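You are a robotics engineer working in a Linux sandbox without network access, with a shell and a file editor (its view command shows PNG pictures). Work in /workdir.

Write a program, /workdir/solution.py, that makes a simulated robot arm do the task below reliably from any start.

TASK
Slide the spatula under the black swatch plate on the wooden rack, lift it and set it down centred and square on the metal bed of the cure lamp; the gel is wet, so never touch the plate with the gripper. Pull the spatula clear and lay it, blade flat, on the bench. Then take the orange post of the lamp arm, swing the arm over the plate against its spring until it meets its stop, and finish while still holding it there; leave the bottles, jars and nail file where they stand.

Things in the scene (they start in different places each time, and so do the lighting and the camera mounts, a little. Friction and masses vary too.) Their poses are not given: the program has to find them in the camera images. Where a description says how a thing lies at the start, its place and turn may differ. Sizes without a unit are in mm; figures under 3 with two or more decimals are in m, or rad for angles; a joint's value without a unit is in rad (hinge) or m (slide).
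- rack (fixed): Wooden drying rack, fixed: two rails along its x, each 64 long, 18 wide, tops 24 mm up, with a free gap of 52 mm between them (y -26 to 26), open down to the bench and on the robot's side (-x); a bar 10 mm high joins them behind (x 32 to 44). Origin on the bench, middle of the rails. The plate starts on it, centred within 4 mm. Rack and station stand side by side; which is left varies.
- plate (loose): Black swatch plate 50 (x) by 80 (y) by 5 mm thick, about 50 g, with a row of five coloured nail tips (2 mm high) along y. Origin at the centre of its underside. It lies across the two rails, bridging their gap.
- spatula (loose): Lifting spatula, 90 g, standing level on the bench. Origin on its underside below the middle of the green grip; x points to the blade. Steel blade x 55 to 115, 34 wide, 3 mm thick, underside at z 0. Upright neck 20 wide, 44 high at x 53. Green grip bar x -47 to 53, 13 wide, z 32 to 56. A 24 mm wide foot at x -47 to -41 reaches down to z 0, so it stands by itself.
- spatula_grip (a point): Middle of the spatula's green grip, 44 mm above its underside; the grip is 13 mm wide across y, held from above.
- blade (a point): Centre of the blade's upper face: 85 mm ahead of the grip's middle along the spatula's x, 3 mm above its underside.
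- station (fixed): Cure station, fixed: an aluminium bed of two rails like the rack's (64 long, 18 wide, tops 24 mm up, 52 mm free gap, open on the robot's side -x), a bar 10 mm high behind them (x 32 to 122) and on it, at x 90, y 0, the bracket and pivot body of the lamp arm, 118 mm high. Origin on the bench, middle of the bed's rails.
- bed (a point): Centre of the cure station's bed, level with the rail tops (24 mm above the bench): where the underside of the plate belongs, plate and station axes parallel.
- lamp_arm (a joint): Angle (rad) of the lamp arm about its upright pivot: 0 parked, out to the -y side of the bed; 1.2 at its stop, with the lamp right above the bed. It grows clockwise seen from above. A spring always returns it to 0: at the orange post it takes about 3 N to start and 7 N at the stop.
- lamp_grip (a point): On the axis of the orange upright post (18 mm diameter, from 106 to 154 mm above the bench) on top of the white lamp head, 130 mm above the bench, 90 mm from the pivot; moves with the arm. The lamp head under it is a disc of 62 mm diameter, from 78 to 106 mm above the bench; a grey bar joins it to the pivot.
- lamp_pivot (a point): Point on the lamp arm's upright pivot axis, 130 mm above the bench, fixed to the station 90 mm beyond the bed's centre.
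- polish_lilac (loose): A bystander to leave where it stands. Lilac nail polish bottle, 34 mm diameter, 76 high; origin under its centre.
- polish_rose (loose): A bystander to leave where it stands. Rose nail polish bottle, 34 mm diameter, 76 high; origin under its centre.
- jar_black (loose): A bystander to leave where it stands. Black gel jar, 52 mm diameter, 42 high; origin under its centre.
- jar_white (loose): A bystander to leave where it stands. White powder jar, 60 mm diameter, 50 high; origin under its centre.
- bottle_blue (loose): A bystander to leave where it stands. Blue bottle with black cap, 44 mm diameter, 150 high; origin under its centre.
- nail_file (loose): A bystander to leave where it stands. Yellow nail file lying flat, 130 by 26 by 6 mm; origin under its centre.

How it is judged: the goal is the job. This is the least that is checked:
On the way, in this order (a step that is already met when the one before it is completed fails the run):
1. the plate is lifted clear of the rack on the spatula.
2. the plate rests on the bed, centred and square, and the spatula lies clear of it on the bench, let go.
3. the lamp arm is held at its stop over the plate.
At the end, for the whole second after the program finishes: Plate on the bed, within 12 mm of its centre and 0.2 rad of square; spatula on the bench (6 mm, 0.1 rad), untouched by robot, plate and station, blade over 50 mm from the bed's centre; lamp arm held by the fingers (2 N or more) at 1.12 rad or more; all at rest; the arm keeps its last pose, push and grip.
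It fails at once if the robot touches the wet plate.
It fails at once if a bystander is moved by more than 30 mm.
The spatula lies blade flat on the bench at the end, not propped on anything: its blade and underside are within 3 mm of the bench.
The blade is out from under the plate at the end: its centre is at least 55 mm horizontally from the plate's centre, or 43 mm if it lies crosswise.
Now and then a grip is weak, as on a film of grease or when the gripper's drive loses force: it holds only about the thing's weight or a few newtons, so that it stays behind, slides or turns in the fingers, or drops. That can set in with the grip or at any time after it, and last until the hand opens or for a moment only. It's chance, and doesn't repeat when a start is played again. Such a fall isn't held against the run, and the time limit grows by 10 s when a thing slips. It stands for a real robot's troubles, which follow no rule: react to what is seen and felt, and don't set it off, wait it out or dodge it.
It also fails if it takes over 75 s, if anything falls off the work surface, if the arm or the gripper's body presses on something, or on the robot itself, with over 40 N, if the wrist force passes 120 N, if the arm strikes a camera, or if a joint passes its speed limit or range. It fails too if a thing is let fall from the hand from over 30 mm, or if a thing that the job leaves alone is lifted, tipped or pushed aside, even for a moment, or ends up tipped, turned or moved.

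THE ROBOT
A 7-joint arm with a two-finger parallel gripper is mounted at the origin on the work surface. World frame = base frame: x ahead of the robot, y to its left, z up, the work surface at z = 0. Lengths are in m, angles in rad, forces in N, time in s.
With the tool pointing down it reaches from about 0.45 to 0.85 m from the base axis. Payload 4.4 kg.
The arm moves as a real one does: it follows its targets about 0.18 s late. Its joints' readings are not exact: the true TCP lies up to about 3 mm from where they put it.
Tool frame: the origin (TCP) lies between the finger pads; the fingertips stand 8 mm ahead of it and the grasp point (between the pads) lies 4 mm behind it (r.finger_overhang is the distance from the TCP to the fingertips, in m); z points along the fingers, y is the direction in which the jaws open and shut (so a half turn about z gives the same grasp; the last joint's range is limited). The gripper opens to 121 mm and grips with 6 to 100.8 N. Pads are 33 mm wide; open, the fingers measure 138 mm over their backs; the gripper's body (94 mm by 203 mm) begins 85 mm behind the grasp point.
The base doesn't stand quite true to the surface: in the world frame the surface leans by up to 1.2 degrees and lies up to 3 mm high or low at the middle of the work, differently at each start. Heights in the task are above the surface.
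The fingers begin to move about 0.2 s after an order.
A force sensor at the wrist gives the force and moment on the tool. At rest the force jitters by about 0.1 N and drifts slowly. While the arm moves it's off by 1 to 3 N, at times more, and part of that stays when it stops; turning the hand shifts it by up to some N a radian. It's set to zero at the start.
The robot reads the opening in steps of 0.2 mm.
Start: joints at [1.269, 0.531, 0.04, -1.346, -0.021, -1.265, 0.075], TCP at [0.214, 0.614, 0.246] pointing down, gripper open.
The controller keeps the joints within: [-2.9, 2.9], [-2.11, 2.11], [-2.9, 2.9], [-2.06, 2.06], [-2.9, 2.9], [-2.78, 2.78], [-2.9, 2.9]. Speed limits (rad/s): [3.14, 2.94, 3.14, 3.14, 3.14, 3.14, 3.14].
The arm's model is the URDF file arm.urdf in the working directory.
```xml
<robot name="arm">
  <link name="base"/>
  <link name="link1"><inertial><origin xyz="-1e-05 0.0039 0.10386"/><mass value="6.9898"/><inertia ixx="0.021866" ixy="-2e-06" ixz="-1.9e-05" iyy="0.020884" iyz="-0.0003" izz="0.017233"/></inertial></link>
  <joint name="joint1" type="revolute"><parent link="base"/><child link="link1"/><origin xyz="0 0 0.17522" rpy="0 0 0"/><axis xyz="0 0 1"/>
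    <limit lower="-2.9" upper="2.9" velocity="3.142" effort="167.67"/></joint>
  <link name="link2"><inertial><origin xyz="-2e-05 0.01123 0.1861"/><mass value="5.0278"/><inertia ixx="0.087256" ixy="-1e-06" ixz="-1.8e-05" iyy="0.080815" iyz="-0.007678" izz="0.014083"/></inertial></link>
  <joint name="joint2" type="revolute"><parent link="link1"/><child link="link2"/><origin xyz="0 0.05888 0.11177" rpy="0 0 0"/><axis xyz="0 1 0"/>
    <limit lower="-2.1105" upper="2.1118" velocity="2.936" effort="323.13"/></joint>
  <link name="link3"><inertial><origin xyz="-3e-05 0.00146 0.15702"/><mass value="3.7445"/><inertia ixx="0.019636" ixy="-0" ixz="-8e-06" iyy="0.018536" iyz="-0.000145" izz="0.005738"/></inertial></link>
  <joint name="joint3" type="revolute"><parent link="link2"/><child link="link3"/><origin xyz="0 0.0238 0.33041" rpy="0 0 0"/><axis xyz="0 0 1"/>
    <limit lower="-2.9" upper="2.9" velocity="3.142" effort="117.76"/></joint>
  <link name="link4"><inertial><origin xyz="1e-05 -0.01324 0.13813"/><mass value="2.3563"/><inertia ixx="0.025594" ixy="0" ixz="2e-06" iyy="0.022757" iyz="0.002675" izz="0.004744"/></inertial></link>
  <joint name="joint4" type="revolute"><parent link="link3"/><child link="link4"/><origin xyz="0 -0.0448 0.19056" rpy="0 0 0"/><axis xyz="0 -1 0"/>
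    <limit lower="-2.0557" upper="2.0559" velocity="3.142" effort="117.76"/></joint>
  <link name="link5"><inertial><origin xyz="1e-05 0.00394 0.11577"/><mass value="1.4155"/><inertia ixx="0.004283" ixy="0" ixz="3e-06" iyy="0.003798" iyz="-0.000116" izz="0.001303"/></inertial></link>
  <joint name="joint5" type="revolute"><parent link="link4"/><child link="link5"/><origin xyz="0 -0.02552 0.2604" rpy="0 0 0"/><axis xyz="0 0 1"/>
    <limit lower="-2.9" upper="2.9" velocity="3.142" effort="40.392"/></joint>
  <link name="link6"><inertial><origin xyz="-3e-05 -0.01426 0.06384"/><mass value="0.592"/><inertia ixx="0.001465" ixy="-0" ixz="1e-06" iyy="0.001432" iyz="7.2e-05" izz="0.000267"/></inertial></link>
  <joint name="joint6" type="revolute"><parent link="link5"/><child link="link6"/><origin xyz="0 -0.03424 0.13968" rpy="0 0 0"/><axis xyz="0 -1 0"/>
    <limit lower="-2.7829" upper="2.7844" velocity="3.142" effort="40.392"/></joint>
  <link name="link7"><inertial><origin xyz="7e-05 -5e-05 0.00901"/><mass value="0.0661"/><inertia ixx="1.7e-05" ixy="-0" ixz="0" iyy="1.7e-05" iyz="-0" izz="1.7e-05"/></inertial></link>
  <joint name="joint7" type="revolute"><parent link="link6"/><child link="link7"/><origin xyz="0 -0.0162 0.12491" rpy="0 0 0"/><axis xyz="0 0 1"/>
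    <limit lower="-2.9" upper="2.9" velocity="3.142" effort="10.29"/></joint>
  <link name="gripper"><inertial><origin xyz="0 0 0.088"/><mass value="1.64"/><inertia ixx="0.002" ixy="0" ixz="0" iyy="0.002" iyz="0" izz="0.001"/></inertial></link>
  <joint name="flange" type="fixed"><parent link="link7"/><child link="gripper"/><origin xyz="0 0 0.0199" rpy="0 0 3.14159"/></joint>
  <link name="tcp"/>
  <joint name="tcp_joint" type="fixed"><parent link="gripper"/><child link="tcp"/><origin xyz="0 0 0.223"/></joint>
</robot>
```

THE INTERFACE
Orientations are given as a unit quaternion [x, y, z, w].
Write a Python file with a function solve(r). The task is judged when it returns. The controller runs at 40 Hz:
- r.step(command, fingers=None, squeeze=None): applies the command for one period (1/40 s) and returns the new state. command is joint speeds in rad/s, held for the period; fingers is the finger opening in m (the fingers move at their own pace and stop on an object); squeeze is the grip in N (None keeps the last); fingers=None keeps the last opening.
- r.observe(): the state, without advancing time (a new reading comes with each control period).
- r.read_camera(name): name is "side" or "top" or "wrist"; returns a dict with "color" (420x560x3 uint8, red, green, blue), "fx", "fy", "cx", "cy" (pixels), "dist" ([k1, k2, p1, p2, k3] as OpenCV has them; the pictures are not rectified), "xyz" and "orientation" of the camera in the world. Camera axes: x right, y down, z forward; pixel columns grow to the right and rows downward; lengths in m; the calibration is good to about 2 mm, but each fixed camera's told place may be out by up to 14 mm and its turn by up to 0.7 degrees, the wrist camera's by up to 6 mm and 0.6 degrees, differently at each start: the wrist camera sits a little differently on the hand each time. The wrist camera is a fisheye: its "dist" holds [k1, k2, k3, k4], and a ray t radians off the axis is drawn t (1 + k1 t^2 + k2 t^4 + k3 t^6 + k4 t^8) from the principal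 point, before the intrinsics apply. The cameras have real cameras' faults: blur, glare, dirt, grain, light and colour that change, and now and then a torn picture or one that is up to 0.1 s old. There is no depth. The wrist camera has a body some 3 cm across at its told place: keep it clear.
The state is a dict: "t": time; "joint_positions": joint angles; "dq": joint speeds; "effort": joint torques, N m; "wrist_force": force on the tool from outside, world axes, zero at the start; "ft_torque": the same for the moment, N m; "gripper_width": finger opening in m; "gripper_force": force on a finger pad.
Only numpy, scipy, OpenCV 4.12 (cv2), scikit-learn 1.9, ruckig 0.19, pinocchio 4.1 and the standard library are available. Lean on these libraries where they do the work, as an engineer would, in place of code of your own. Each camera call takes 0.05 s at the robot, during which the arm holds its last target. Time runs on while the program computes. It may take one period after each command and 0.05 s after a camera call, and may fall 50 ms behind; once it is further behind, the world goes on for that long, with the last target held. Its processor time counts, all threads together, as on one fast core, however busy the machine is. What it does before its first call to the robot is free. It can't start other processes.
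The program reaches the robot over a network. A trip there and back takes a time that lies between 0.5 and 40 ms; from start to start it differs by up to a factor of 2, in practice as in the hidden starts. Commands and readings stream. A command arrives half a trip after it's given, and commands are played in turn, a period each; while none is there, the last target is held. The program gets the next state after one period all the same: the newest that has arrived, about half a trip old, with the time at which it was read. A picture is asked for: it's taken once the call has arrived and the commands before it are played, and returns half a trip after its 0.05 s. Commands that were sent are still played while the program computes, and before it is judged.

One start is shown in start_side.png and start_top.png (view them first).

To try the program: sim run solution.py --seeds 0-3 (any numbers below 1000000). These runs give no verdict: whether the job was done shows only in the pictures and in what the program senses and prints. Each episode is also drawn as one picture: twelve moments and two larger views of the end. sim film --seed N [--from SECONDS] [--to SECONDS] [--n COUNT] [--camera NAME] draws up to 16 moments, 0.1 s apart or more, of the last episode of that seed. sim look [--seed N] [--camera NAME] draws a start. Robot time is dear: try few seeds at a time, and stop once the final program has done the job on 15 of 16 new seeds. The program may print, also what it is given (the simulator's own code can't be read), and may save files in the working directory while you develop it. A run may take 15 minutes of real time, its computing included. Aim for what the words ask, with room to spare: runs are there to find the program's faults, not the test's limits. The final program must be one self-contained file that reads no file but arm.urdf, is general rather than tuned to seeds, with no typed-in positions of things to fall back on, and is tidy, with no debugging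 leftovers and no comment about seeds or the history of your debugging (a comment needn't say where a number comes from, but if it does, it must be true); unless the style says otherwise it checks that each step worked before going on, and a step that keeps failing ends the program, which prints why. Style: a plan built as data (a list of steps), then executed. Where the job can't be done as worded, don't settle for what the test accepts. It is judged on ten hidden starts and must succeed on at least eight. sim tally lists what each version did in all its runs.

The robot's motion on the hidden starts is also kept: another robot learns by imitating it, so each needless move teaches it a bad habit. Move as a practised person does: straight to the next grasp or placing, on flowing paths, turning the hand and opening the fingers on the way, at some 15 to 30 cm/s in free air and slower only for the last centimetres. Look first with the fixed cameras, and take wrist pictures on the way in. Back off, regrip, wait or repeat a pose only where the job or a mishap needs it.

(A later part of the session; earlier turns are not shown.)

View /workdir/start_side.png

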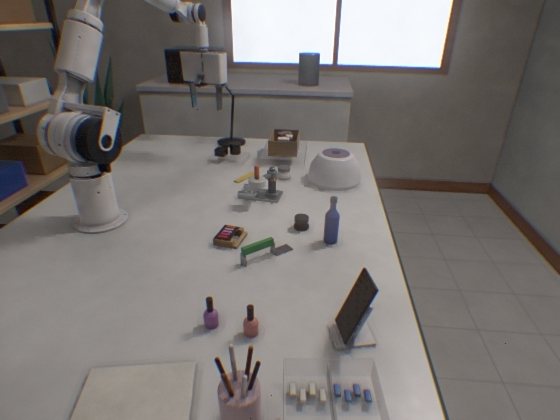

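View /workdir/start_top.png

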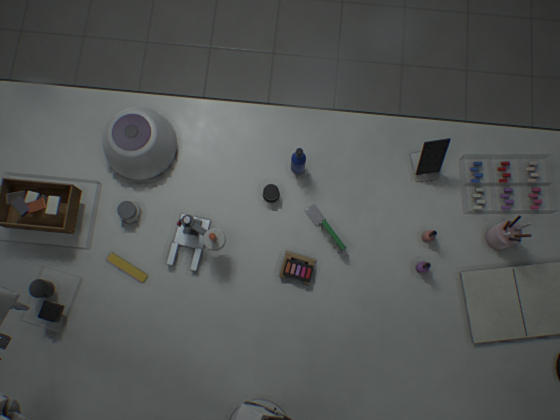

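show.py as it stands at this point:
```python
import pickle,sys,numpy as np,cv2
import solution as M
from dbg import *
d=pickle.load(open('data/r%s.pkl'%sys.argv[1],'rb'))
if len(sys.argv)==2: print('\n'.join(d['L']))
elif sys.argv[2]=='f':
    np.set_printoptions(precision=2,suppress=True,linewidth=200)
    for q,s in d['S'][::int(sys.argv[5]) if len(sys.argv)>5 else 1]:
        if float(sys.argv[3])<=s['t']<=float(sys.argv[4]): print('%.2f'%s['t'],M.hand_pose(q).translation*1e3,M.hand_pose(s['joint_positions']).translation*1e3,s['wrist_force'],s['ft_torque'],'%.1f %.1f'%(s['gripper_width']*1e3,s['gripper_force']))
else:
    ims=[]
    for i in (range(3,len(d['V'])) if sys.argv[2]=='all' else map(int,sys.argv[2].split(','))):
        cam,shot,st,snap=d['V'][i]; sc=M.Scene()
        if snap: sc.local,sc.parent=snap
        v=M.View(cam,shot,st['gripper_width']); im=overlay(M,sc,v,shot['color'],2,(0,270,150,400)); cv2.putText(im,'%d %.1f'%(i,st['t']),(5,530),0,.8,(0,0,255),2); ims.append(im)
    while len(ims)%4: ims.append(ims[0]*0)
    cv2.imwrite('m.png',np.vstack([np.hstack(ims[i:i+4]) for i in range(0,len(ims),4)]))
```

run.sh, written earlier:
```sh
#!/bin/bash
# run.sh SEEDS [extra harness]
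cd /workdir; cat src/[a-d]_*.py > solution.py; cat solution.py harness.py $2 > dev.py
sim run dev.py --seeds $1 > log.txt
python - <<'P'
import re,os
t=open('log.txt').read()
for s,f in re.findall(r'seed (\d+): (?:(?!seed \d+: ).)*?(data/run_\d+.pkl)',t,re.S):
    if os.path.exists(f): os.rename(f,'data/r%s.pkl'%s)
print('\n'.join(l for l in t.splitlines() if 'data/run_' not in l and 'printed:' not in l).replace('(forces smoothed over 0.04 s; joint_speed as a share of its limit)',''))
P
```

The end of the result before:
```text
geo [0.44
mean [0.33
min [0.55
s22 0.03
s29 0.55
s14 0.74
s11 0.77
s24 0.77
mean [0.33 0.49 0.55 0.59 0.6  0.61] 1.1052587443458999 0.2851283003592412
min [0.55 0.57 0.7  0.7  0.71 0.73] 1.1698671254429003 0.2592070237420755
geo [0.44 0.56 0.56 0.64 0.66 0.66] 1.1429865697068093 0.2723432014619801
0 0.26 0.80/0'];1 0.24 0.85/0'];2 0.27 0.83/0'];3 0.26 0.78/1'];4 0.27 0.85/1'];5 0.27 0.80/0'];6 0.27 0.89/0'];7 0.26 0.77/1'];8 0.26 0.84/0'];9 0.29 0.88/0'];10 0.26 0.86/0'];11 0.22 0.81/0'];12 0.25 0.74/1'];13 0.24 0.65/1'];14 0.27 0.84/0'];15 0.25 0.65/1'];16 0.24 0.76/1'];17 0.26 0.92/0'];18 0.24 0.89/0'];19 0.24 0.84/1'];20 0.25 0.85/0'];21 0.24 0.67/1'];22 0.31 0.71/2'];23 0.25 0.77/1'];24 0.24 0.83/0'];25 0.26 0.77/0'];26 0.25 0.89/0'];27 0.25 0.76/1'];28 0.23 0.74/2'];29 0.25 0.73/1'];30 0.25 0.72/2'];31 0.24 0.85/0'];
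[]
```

```bash
cd /workdir && source inj.sh; inj 115 "('swing',0.9,0.4,0.03)" | grep -v drawn; python show.py 115 | tail -8
cat > inj2.py <<'E'

# ---- fault injection: a sensed knock during the slide, and a weak grip that the force reading does not show while carrying
_solve2=solve
def solve(r):
    T={}
    def mark(step):
        def g(j):
            T.setdefault(step.name[:5],j.arm.state['t']); T['j']=j
            return step.act(j)
        return step._replace(act=g)
    PLAN[:]=[mark(s) for s in PLAN]
    class R:
        read_camera=staticmethod(r.read_camera); t=0; weak=0; n=0
        def fake(self,s):
            s=dict(s)
            if self.weak==1: s['gripper_force']=70.0
            return s
        def observe(self): return self.fake(r.observe())
        def step(self,c,fingers=None,squeeze=None):
            if self.weak==0 and self.t>T.get('carry',1e9)+0.3: self.weak=1
            if self.weak==1 and fingers: self.weak=2
            s=self.fake(r.step(c,fingers=fingers,squeeze=6.0 if self.weak==1 else squeeze)); self.t=s['t']
            if 'j' in T and T['j'].way_back is not None:
                self.n+=1
                if self.n==20: s['wrist_force']=np.array([-20.,0,0])
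            return s
    _solve2(R())
E
./run.sh 116 inj2.py | grep -v drawn; python show.py 116 | cut -c1-200
```

```text
### ('swing',0.9,0.4,0.03)
seed 115: ran (23.57 s, 0.32 s of it while the program computed)
  peaks : {'wrist_N': 15.69, 'joint_speed': 0.49}
    19.2 s: could not swing the lamp to its stop: the grip gave way
    22.3 s: done
14.80 == take the post F [0.7 0.6 0.2] w 25.4 goal [444.5 111.5  40.2  -2.1  20.1  -0.2  -0. ]
16.81 look#13 v0.17 pla 0.70/1 sta 0.58/0 spa 0.63/1 | plate sta [ 1.   0.7 -0.3] bench [-3.5  0.2 -0.1] cam [-0.1  2.7 -3.2]
        correct [ 1.1  1.  -0.  -0.1  0.   0. ]
18.06 == swing the lamp to its stop F [ 2.2 -2.9  0.7] w 17.5 goal [628.8  22.3 124.2  66.8   0.2   0.1   0. ]
19.18 == recover F [ 3.4 -3.6  2.5] w 18.2 goal [579.2  80.6 124.7  16.5   0.2  -0.1   0. ]
19.43 open: F [ 5.  -3.4  2.1] spatula by hand [574.7  75.7  80.3  17.6 -20.2  -0.1]
19.78 == swing the lamp to its stop F [ 3.3 -5.1  4.5] w 17.5 goal [579.2  80.6 124.7  16.5   0.2  -0.1   0. ]
22.26 end F [  1.3 -11.2   2.2] 29.99329537153244 0.017478999999999998
seed 116: ran (23.23 s, 0.27 s of it while the program computed)
  peaks : {'wrist_N': 16.35, 'joint_speed': 0.5}
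    7.8 s: could not slide the blade under the plate: the hand met something
    21.9 s: done
1 run
 0.00 == find everything F [0. 0. 0.] w 121.2 goal [214.  613.4 246.2  70.8   0.    0.    0.4]
 0.21 == take the spatula F [-0.1  0.   0. ] w 121.2 goal [214.  613.4 246.2  70.8   0.    0.    0.4]
 3.63 look#3 v0.13 sta 0.59/6 spa 0.60/3 | plate rac [ 0.1 -0.1  0.8] bench [ 0.2 -0.6 -0.1] cam [0.7 1.1 1.1]
        correct [ 10.2 -14.1   0.5   0.8  -0.4   0.2]
 3.87 look#4 v0.11 sta 0.52/1 spa 0.59/3 | plate rac [ 0.1 -0.1  0.8] bench [ 0.4 -0.8 -0.2] cam [0.6 0.8 1.5]
        correct [-0.2 -0.1  0.3  0.1 -0.2  0.2]
 5.20 == slide the blade under the plate F [-1.2 -0.8  2.3] w 12.7 goal [568.3   9.7  41.9 -71.3  19.5   0.7   0. ]
 6.11 look#6 v0.21 spa 0.52/0 SLIP[0.37](0.0,0.0) pla 0.22/0 rac 0.27/0 spa 0.52/1 | plate rac [ 0.1 -0.1  0.8] bench [ 0.4 -0.8 -0.2] cam [2.2 0.9 1.4]
 6.97 look#7 v0.11 spa 0.47/1 SLIP[0.32](0.0,0.0) pla 0.66/1 rac 0.41/2 spa 0.47/1 | plate rac [ 0.4 -0.5  2.2] bench [ 0.2 -0.7 -0.1] cam [2.4 2.2 1.8]
        correct [ 1.1  8.1  0.5 -1.3 -0.1  0.1]
 7.34 look#8 v0.02 spa 0.41/2 SLIP[0.08](0.0,0.0) pla 0.74/1 rac 0.45/0 spa 0.39/2 | plate rac [ 0.4 -1.1  2.9] bench [ 0.1 -0.7 -0. ] cam [2.4 2.4 1.6]
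        correct [ 0.4  0.3  0.3 -0.2 -0.1  0.1]
 8.46 == slide the blade under the plate F [-0.4 -0.6 -0.9] w 12.7 goal [366.9 139.2  49.1  10.1  19.1  -0.2   0. ]
 8.82 look#10 v0.00 spa 0.42/2 SLIP[0.07](0.0,0.0) pla 0.75/0 rac 0.47/0 spa 0.41/2 | plate rac [ 0.2 -1.1  3.2] bench [ 0.  -0.7  0. ] cam [2.4 2.4 1.4]
 9.59 == lift the plate F [-0.8 -0.9 -0.7] w 12.7 goal [431.2 150.5  50.2  10.1  19.   -0.1   0. ]
10.43 look#11 v0.05 pla 0.74/1 SLIP[0.18](0.0,0.0) pla 0.73/1 rac 0.36/0 spa 0.62/1 | plate spa [89.  -0.1  2.7] bench [ 0.  -0.7 -0. ] cam [2.4 2.5 1.2]
10.43 == carry it to the bed F [-0.1 -0.6 -1.4] w 12.7 goal [430.8 150.5  79.2  10.1  19.   -0.1   0. ]
11.73 look#12 v0.20 pla 0.82/0 SLIP[0.06](0.0,0.0) pla 0.82/0 rac 0.41/1 sta 0.33/1 spa 0.65/1 | plate spa [89.2 -0.   2.7] bench [-0.1 -0.7  0. ] cam [2.3 2.6 0.9]
12.69 look#13 v0.04 pla 0.78/0 SLIP[0.20](0.0,0.0) pla 0.77/0 sta 0.52/0 spa 0.62/2 | plate spa [89.1  0.   2.7] bench [-0.2 -0.6  0. ] cam [2.3 2.6 0.8]
        correct [-0.1  0.7 -0.1 -0.2  0.   0.1]
12.69 == set it down F [-0.5 -1.  -1.3] w 12.9 goal [ 445.7 -165.7   79.5   -1.7   19.1    0.     0. ]
13.62 == lay the spatula down F [-0.4 -0.9 -0.8] w 12.9 goal [ 446.  -165.6   50.5   -1.7   19.1    0.     0. ]
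14.58 look#14 v0.09 spa 0.49/0 SLIP[0.23](0.0,0.0) pla 0.75/0 sta 0.48/4 spa 0.49/0 | plate sta [-0.2  0.4  0.6] bench [-0.4 -0.5  0.1] cam [2.2 2.7 0.7]
15.51 open: F [-0.3 -0.6  4.3] spatula by hand [ 361.4 -171.3    0.2    1.2   -0.    -0. ]
15.83 == take the post F [-0.5 -0.5 -0. ] w 25.4 goal [ 381.7 -170.4   41.4    1.1   19.1    0.1   -0. ]
17.85 look#15 v0.17 pla 0.73/0 rac 0.42/1 sta 0.50/3 spa 0.53/6 | plate sta [-0.3  0.3  0.4] bench [-0.2 -0.8  0.1] cam [2.4 3.1 0.6]
        correct [ 0.6  1.5  0.5  0.3 -0.1 -0.2]
19.10 == swing the lamp to its stop F [ 2.7 -2.5 -0.2] w 17.5 goal [ 571.3 -249.1  127.8   69.9   -0.4   -0.7    0. ]
21.93 end F [  1.  -14.6   0.8] 29.988427008502185 0.017478999999999998
```

```bash
cd /workdir && sed -e "s/r.step(c,fingers=fingers,squeeze=6.0 if self.weak==1 else squeeze)/r.step(c,fingers=0.01302 if self.weak==1 else fingers,squeeze=squeeze)/" -e "s/self.n==20/self.n==-1/" inj2.py > inj3.py; ./run.sh 117 inj3.py; python show.py 117 | cut -c1-200
```

```text
seed 117: ran (29.96 s, 0.42 s of it while the program computed)
  peaks : {'wrist_N': 15.85, 'joint_speed': 0.5}
    10.7 s: could not carry it to the bed: the spatula moved in the hand
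    28.6 s: done
seed 117 drawn, picture: /workdir/pics/film_73_117.png
1 run
 0.00 == find everything F [0. 0. 0.] w 121.2 goal [214.1 613.7 246.   70.8   0.    0.    0.4]
 0.20 == take the spatula F [ 0.1  0.  -0. ] w 121.2 goal [214.1 613.7 246.   70.8   0.    0.    0.4]
 3.90 look#3 v0.13 rac 0.59/3 sta 0.53/3 spa 0.71/3 | plate rac [ 0.3  0.3 -1.3] bench [-1.4  0.1  0.5] cam [-0.9  1.7 -2. ]
        correct [ 0.6 -7.4 -1.3  0.7  0.1  0. ]
 4.13 look#4 v0.10 sta 0.49/3 spa 0.69/1 | plate rac [ 0.3  0.3 -1.2] bench [-1.6 -0.1  0.5] cam [-0.8  1.9 -2.2]
        correct [-0.2 -0.2  0.  -0.2 -0.1  0.1]
 5.47 == slide the blade under the plate F [-1.8 -0.2  3. ] w 12.7 goal [596.4 -46.9  39.3 -29.1  20.2   0.5   0. ]
 6.38 look#6 v0.23 spa 0.62/1 SLIP[0.17](0.0,0.0) pla 0.64/0 rac 0.51/1 sta 0.36/0 spa 0.62/1 | plate rac [ 0.5  0.4 -2.1] bench [-1.8 -0.1  0.5] cam [ 0.1  2.1 -2.5]
 7.14 look#7 v0.21 spa 0.66/1 SLIP[0.48](0.0,0.0) pla 0.22/1 rac 0.35/2 spa 0.65/1 | plate rac [ 0.4  0.4 -2.3] bench [-2.  -0.1  0.4] cam [ 0.1  2.4 -2.7]
        correct [ 0.7 -1.3 -0.3  0.6  0.  -0. ]
 7.56 look#8 v0.09 spa 0.66/0 SLIP[0.28](0.0,0.0) pla 0.73/1 rac 0.54/1 spa 0.66/0 | plate rac [ 0.6  1.7 -2.8] bench [-2.  -0.2  0.5] cam [ 0.   2.4 -2.7]
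        correct [-0.1  0.6 -0.   0.3 -0.   0.1]
 8.36 == lift the plate F [-1.6 -0.3 -0.9] w 12.7 goal [472.7 104.3  50.   -3.   19.9   0.5   0. ]
 9.19 look#9 v0.05 pla 0.79/0 SLIP[0.33](0.0,0.0) pla 0.78/0 rac 0.56/0 spa 0.71/0 | plate spa [89.5  0.2 -3. ] bench [-2.  -0.2  0.5] cam [ 0.   2.4 -2.7]
 9.19 == carry it to the bed F [-1.4  0.1 -1.1] w 12.7 goal [472.6 104.1  79.   -3.   19.9   0.5   0. ]
10.67 look#11 v0.13 pla 0.05/2 SLIP[inf](0.0,0.0) pla 0.00/0 SLIP[inf](0.0,0.0) | plate spa [89.5  0.2 -3. ] bench [-2.  -0.2  0.5] cam [ 0.   2.4 -2.7]
10.67 == recover F [-1.2 -1.1 -0.3] w 12.9 goal [ 459.2 -143.9   78.9   -0.1   19.9    0.5    0. ]
15.00 find_again spa 0.51/3 pla 0.12/7 pla 0.69/2 | spatula [456.6  16.    0.   -0.8  -0.    0. ] spatula [94.3 -7.2  3.  -4.3  0.   0. ]
15.00 == take the spatula F [-1.4 -0.3  0.3] w 39.3 goal [ 431.1 -115.3   35.9   -0.1   19.9    0.5    0. ]
16.07 look#13 v0.26 pla 0.45/1 rac 0.46/1 sta 0.38/1 spa 0.48/3 | plate spa [94.6 -7.5 -4.7] bench [-1.9 -0.2  0.7] cam [-0.3  2.3 -2.6]
        correct [-0.5  0.7 -0.6  0.1 -0.1  0.1]
17.41 == carry it to the bed F [-1.5 -0.9  7.1] w 12.7 goal [474.8  15.3  39.3  -0.3  19.8   0.7   0. ]
18.39 look#15 v0.20 pla 0.89/1 SLIP[0.20](0.0,0.0) pla 0.89/1 rac 0.49/1 sta 0.36/0 spa 0.67/0 | plate spa [94.8 -8.9 -4.9] bench [-2.2 -0.3  0.7] cam [-0.3  2.3 -2.8]
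19.35 look#16 v0.04 pla 0.79/0 SLIP[0.33](0.0,0.0) pla 0.79/1 sta 0.45/1 spa 0.65/0 | plate spa [94.7 -9.1 -5. ] bench [-2.1 -0.3  0.7] cam [-0.2  2.4 -2.7]
        correct [-1.6  1.5 -3.   0.3  0.   0.1]
19.35 == set it down F [-1.3 -0.6 -1.5] w 12.7 goal [ 457.2 -209.7   75.1    1.7   19.7    0.8    0. ]
20.27 == lay the spatula down F [-1.4 -0.5 -0.9] w 12.7 goal [ 457.4 -209.3   46.1    1.7   19.7    0.8    0. ]
21.18 look#17 v0.09 spa 0.63/1 SLIP[0.07](0.0,0.0) pla 0.75/1 sta 0.41/5 spa 0.62/1 | plate sta [ 0.6 -6.3 -1.3] bench [-2.2 -0.3  0.8] cam [-0.1  2.3 -2.7]
22.13 open: F [-0.  -0.5 11. ] spatula by hand [ 380.5 -203.2    0.3   -2.9   -0.    -0. ]
22.46 == take the post F [-1.5 -0.3  0.3] w 25.4 goal [ 398.3 -204.8   37.5   -2.4   19.7    0.8   -0. ]
24.48 look#18 v0.17 pla 0.76/1 rac 0.65/1 sta 0.48/2 spa 0.63/1 | plate sta [ 0.8 -6.  -1.6] bench [-2.1 -0.4  0.7] cam [-0.   2.1 -2.9]
        correct [ 0.9 -0.7  0.3  0.2 -0.  -0.1]
25.73 == swing the lamp to its stop F [ 3.5 -3.6  0. ] w 17.5 goal [ 585.8 -297.5  122.4   66.8   -0.9   -0.1    0. ]
28.65 end F [  1.6 -11.7   0.1] 29.988327026367188 0.017478999999999998
```

```bash
cd /workdir && cat src/[a-d]_*.py > solution.py && md5sum solution.py && sim run solution.py --seeds 200-203 && sim run solution.py --seeds 204-207
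```

```text
73ac706ce931cd22c979293f79cc62d6  solution.py
seed 200: ran (23.39 s, 0.22 s of it while the program computed)
  peaks (forces smoothed over 0.04 s; joint_speed as a share of its limit): {'wrist_N': 11.22, 'joint_speed': 0.49}
  printed:
    22.1 s: done
seed 201: ran (26.42 s, 0.27 s of it while the program computed)
  peaks (forces smoothed over 0.04 s; joint_speed as a share of its limit): {'wrist_N': 16.73, 'joint_speed': 0.5}
  printed:
    5.5 s: could not slide the blade under the plate: the grip gave way
    25.1 s: done
seed 202: ran (21.4 s, 0.3 s of it while the program computed)
  peaks (forces smoothed over 0.04 s; joint_speed as a share of its limit): {'wrist_N': 11.9, 'joint_speed': 0.49}
  printed:
    20.1 s: done
seed 203: ran (22.52 s, 0.28 s of it while the program computed)
  peaks (forces smoothed over 0.04 s; joint_speed as a share of its limit): {'wrist_N': 17.23, 'joint_speed': 0.49}
  printed:
    21.2 s: done
seed 200 drawn, picture: /workdir/pics/film_77_200.png
seed 201 drawn, picture: /workdir/pics/film_77_201.png
seed 202 drawn, picture: /workdir/pics/film_77_202.png
seed 203 drawn, picture: /workdir/pics/film_77_203.png
4 run
seed 204: ran (2.77 s, 0.64 s of it while the program computed)
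  peaks (forces smoothed over 0.04 s; joint_speed as a share of its limit): {'wrist_N': 0.04, 'joint_speed': 0.0}
  printed:
    0.2 s: could not find everything: the rack is not to be seen
    0.6 s: could not find everything: the rack is not to be seen
    0.9 s: could not find everything: the plate is not to be seen
    1.3 s: could not find everything: the rack is not to be seen
    giving up: failed 4 times to find everything
seed 205: ran (20.65 s, 0.25 s of it while the program computed)
  peaks (forces smoothed over 0.04 s; joint_speed as a share of its limit): {'wrist_N': 13.48, 'joint_speed': 0.49}
  printed:
    19.3 s: done
seed 206: ran (20.96 s, 0.25 s of it while the program computed)
  peaks (forces smoothed over 0.04 s; joint_speed as a share of its limit): {'wrist_N': 16.98, 'joint_speed': 0.5}
  printed:
    19.6 s: done
seed 207: ran (21.45 s, 0.28 s of it while the program computed)
  peaks (forces smoothed over 0.04 s; joint_speed as a share of its limit): {'wrist_N': 18.19, 'joint_speed': 0.5}
  printed:
    20.1 s: done
seed 204 drawn, picture: /workdir/pics/film_81_204.png
seed 205 drawn, picture: /workdir/pics/film_81_205.png
seed 206 drawn, picture: /workdir/pics/film_81_206.png
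seed 207 drawn, picture: /workdir/pics/film_81_207.png
4 run
```

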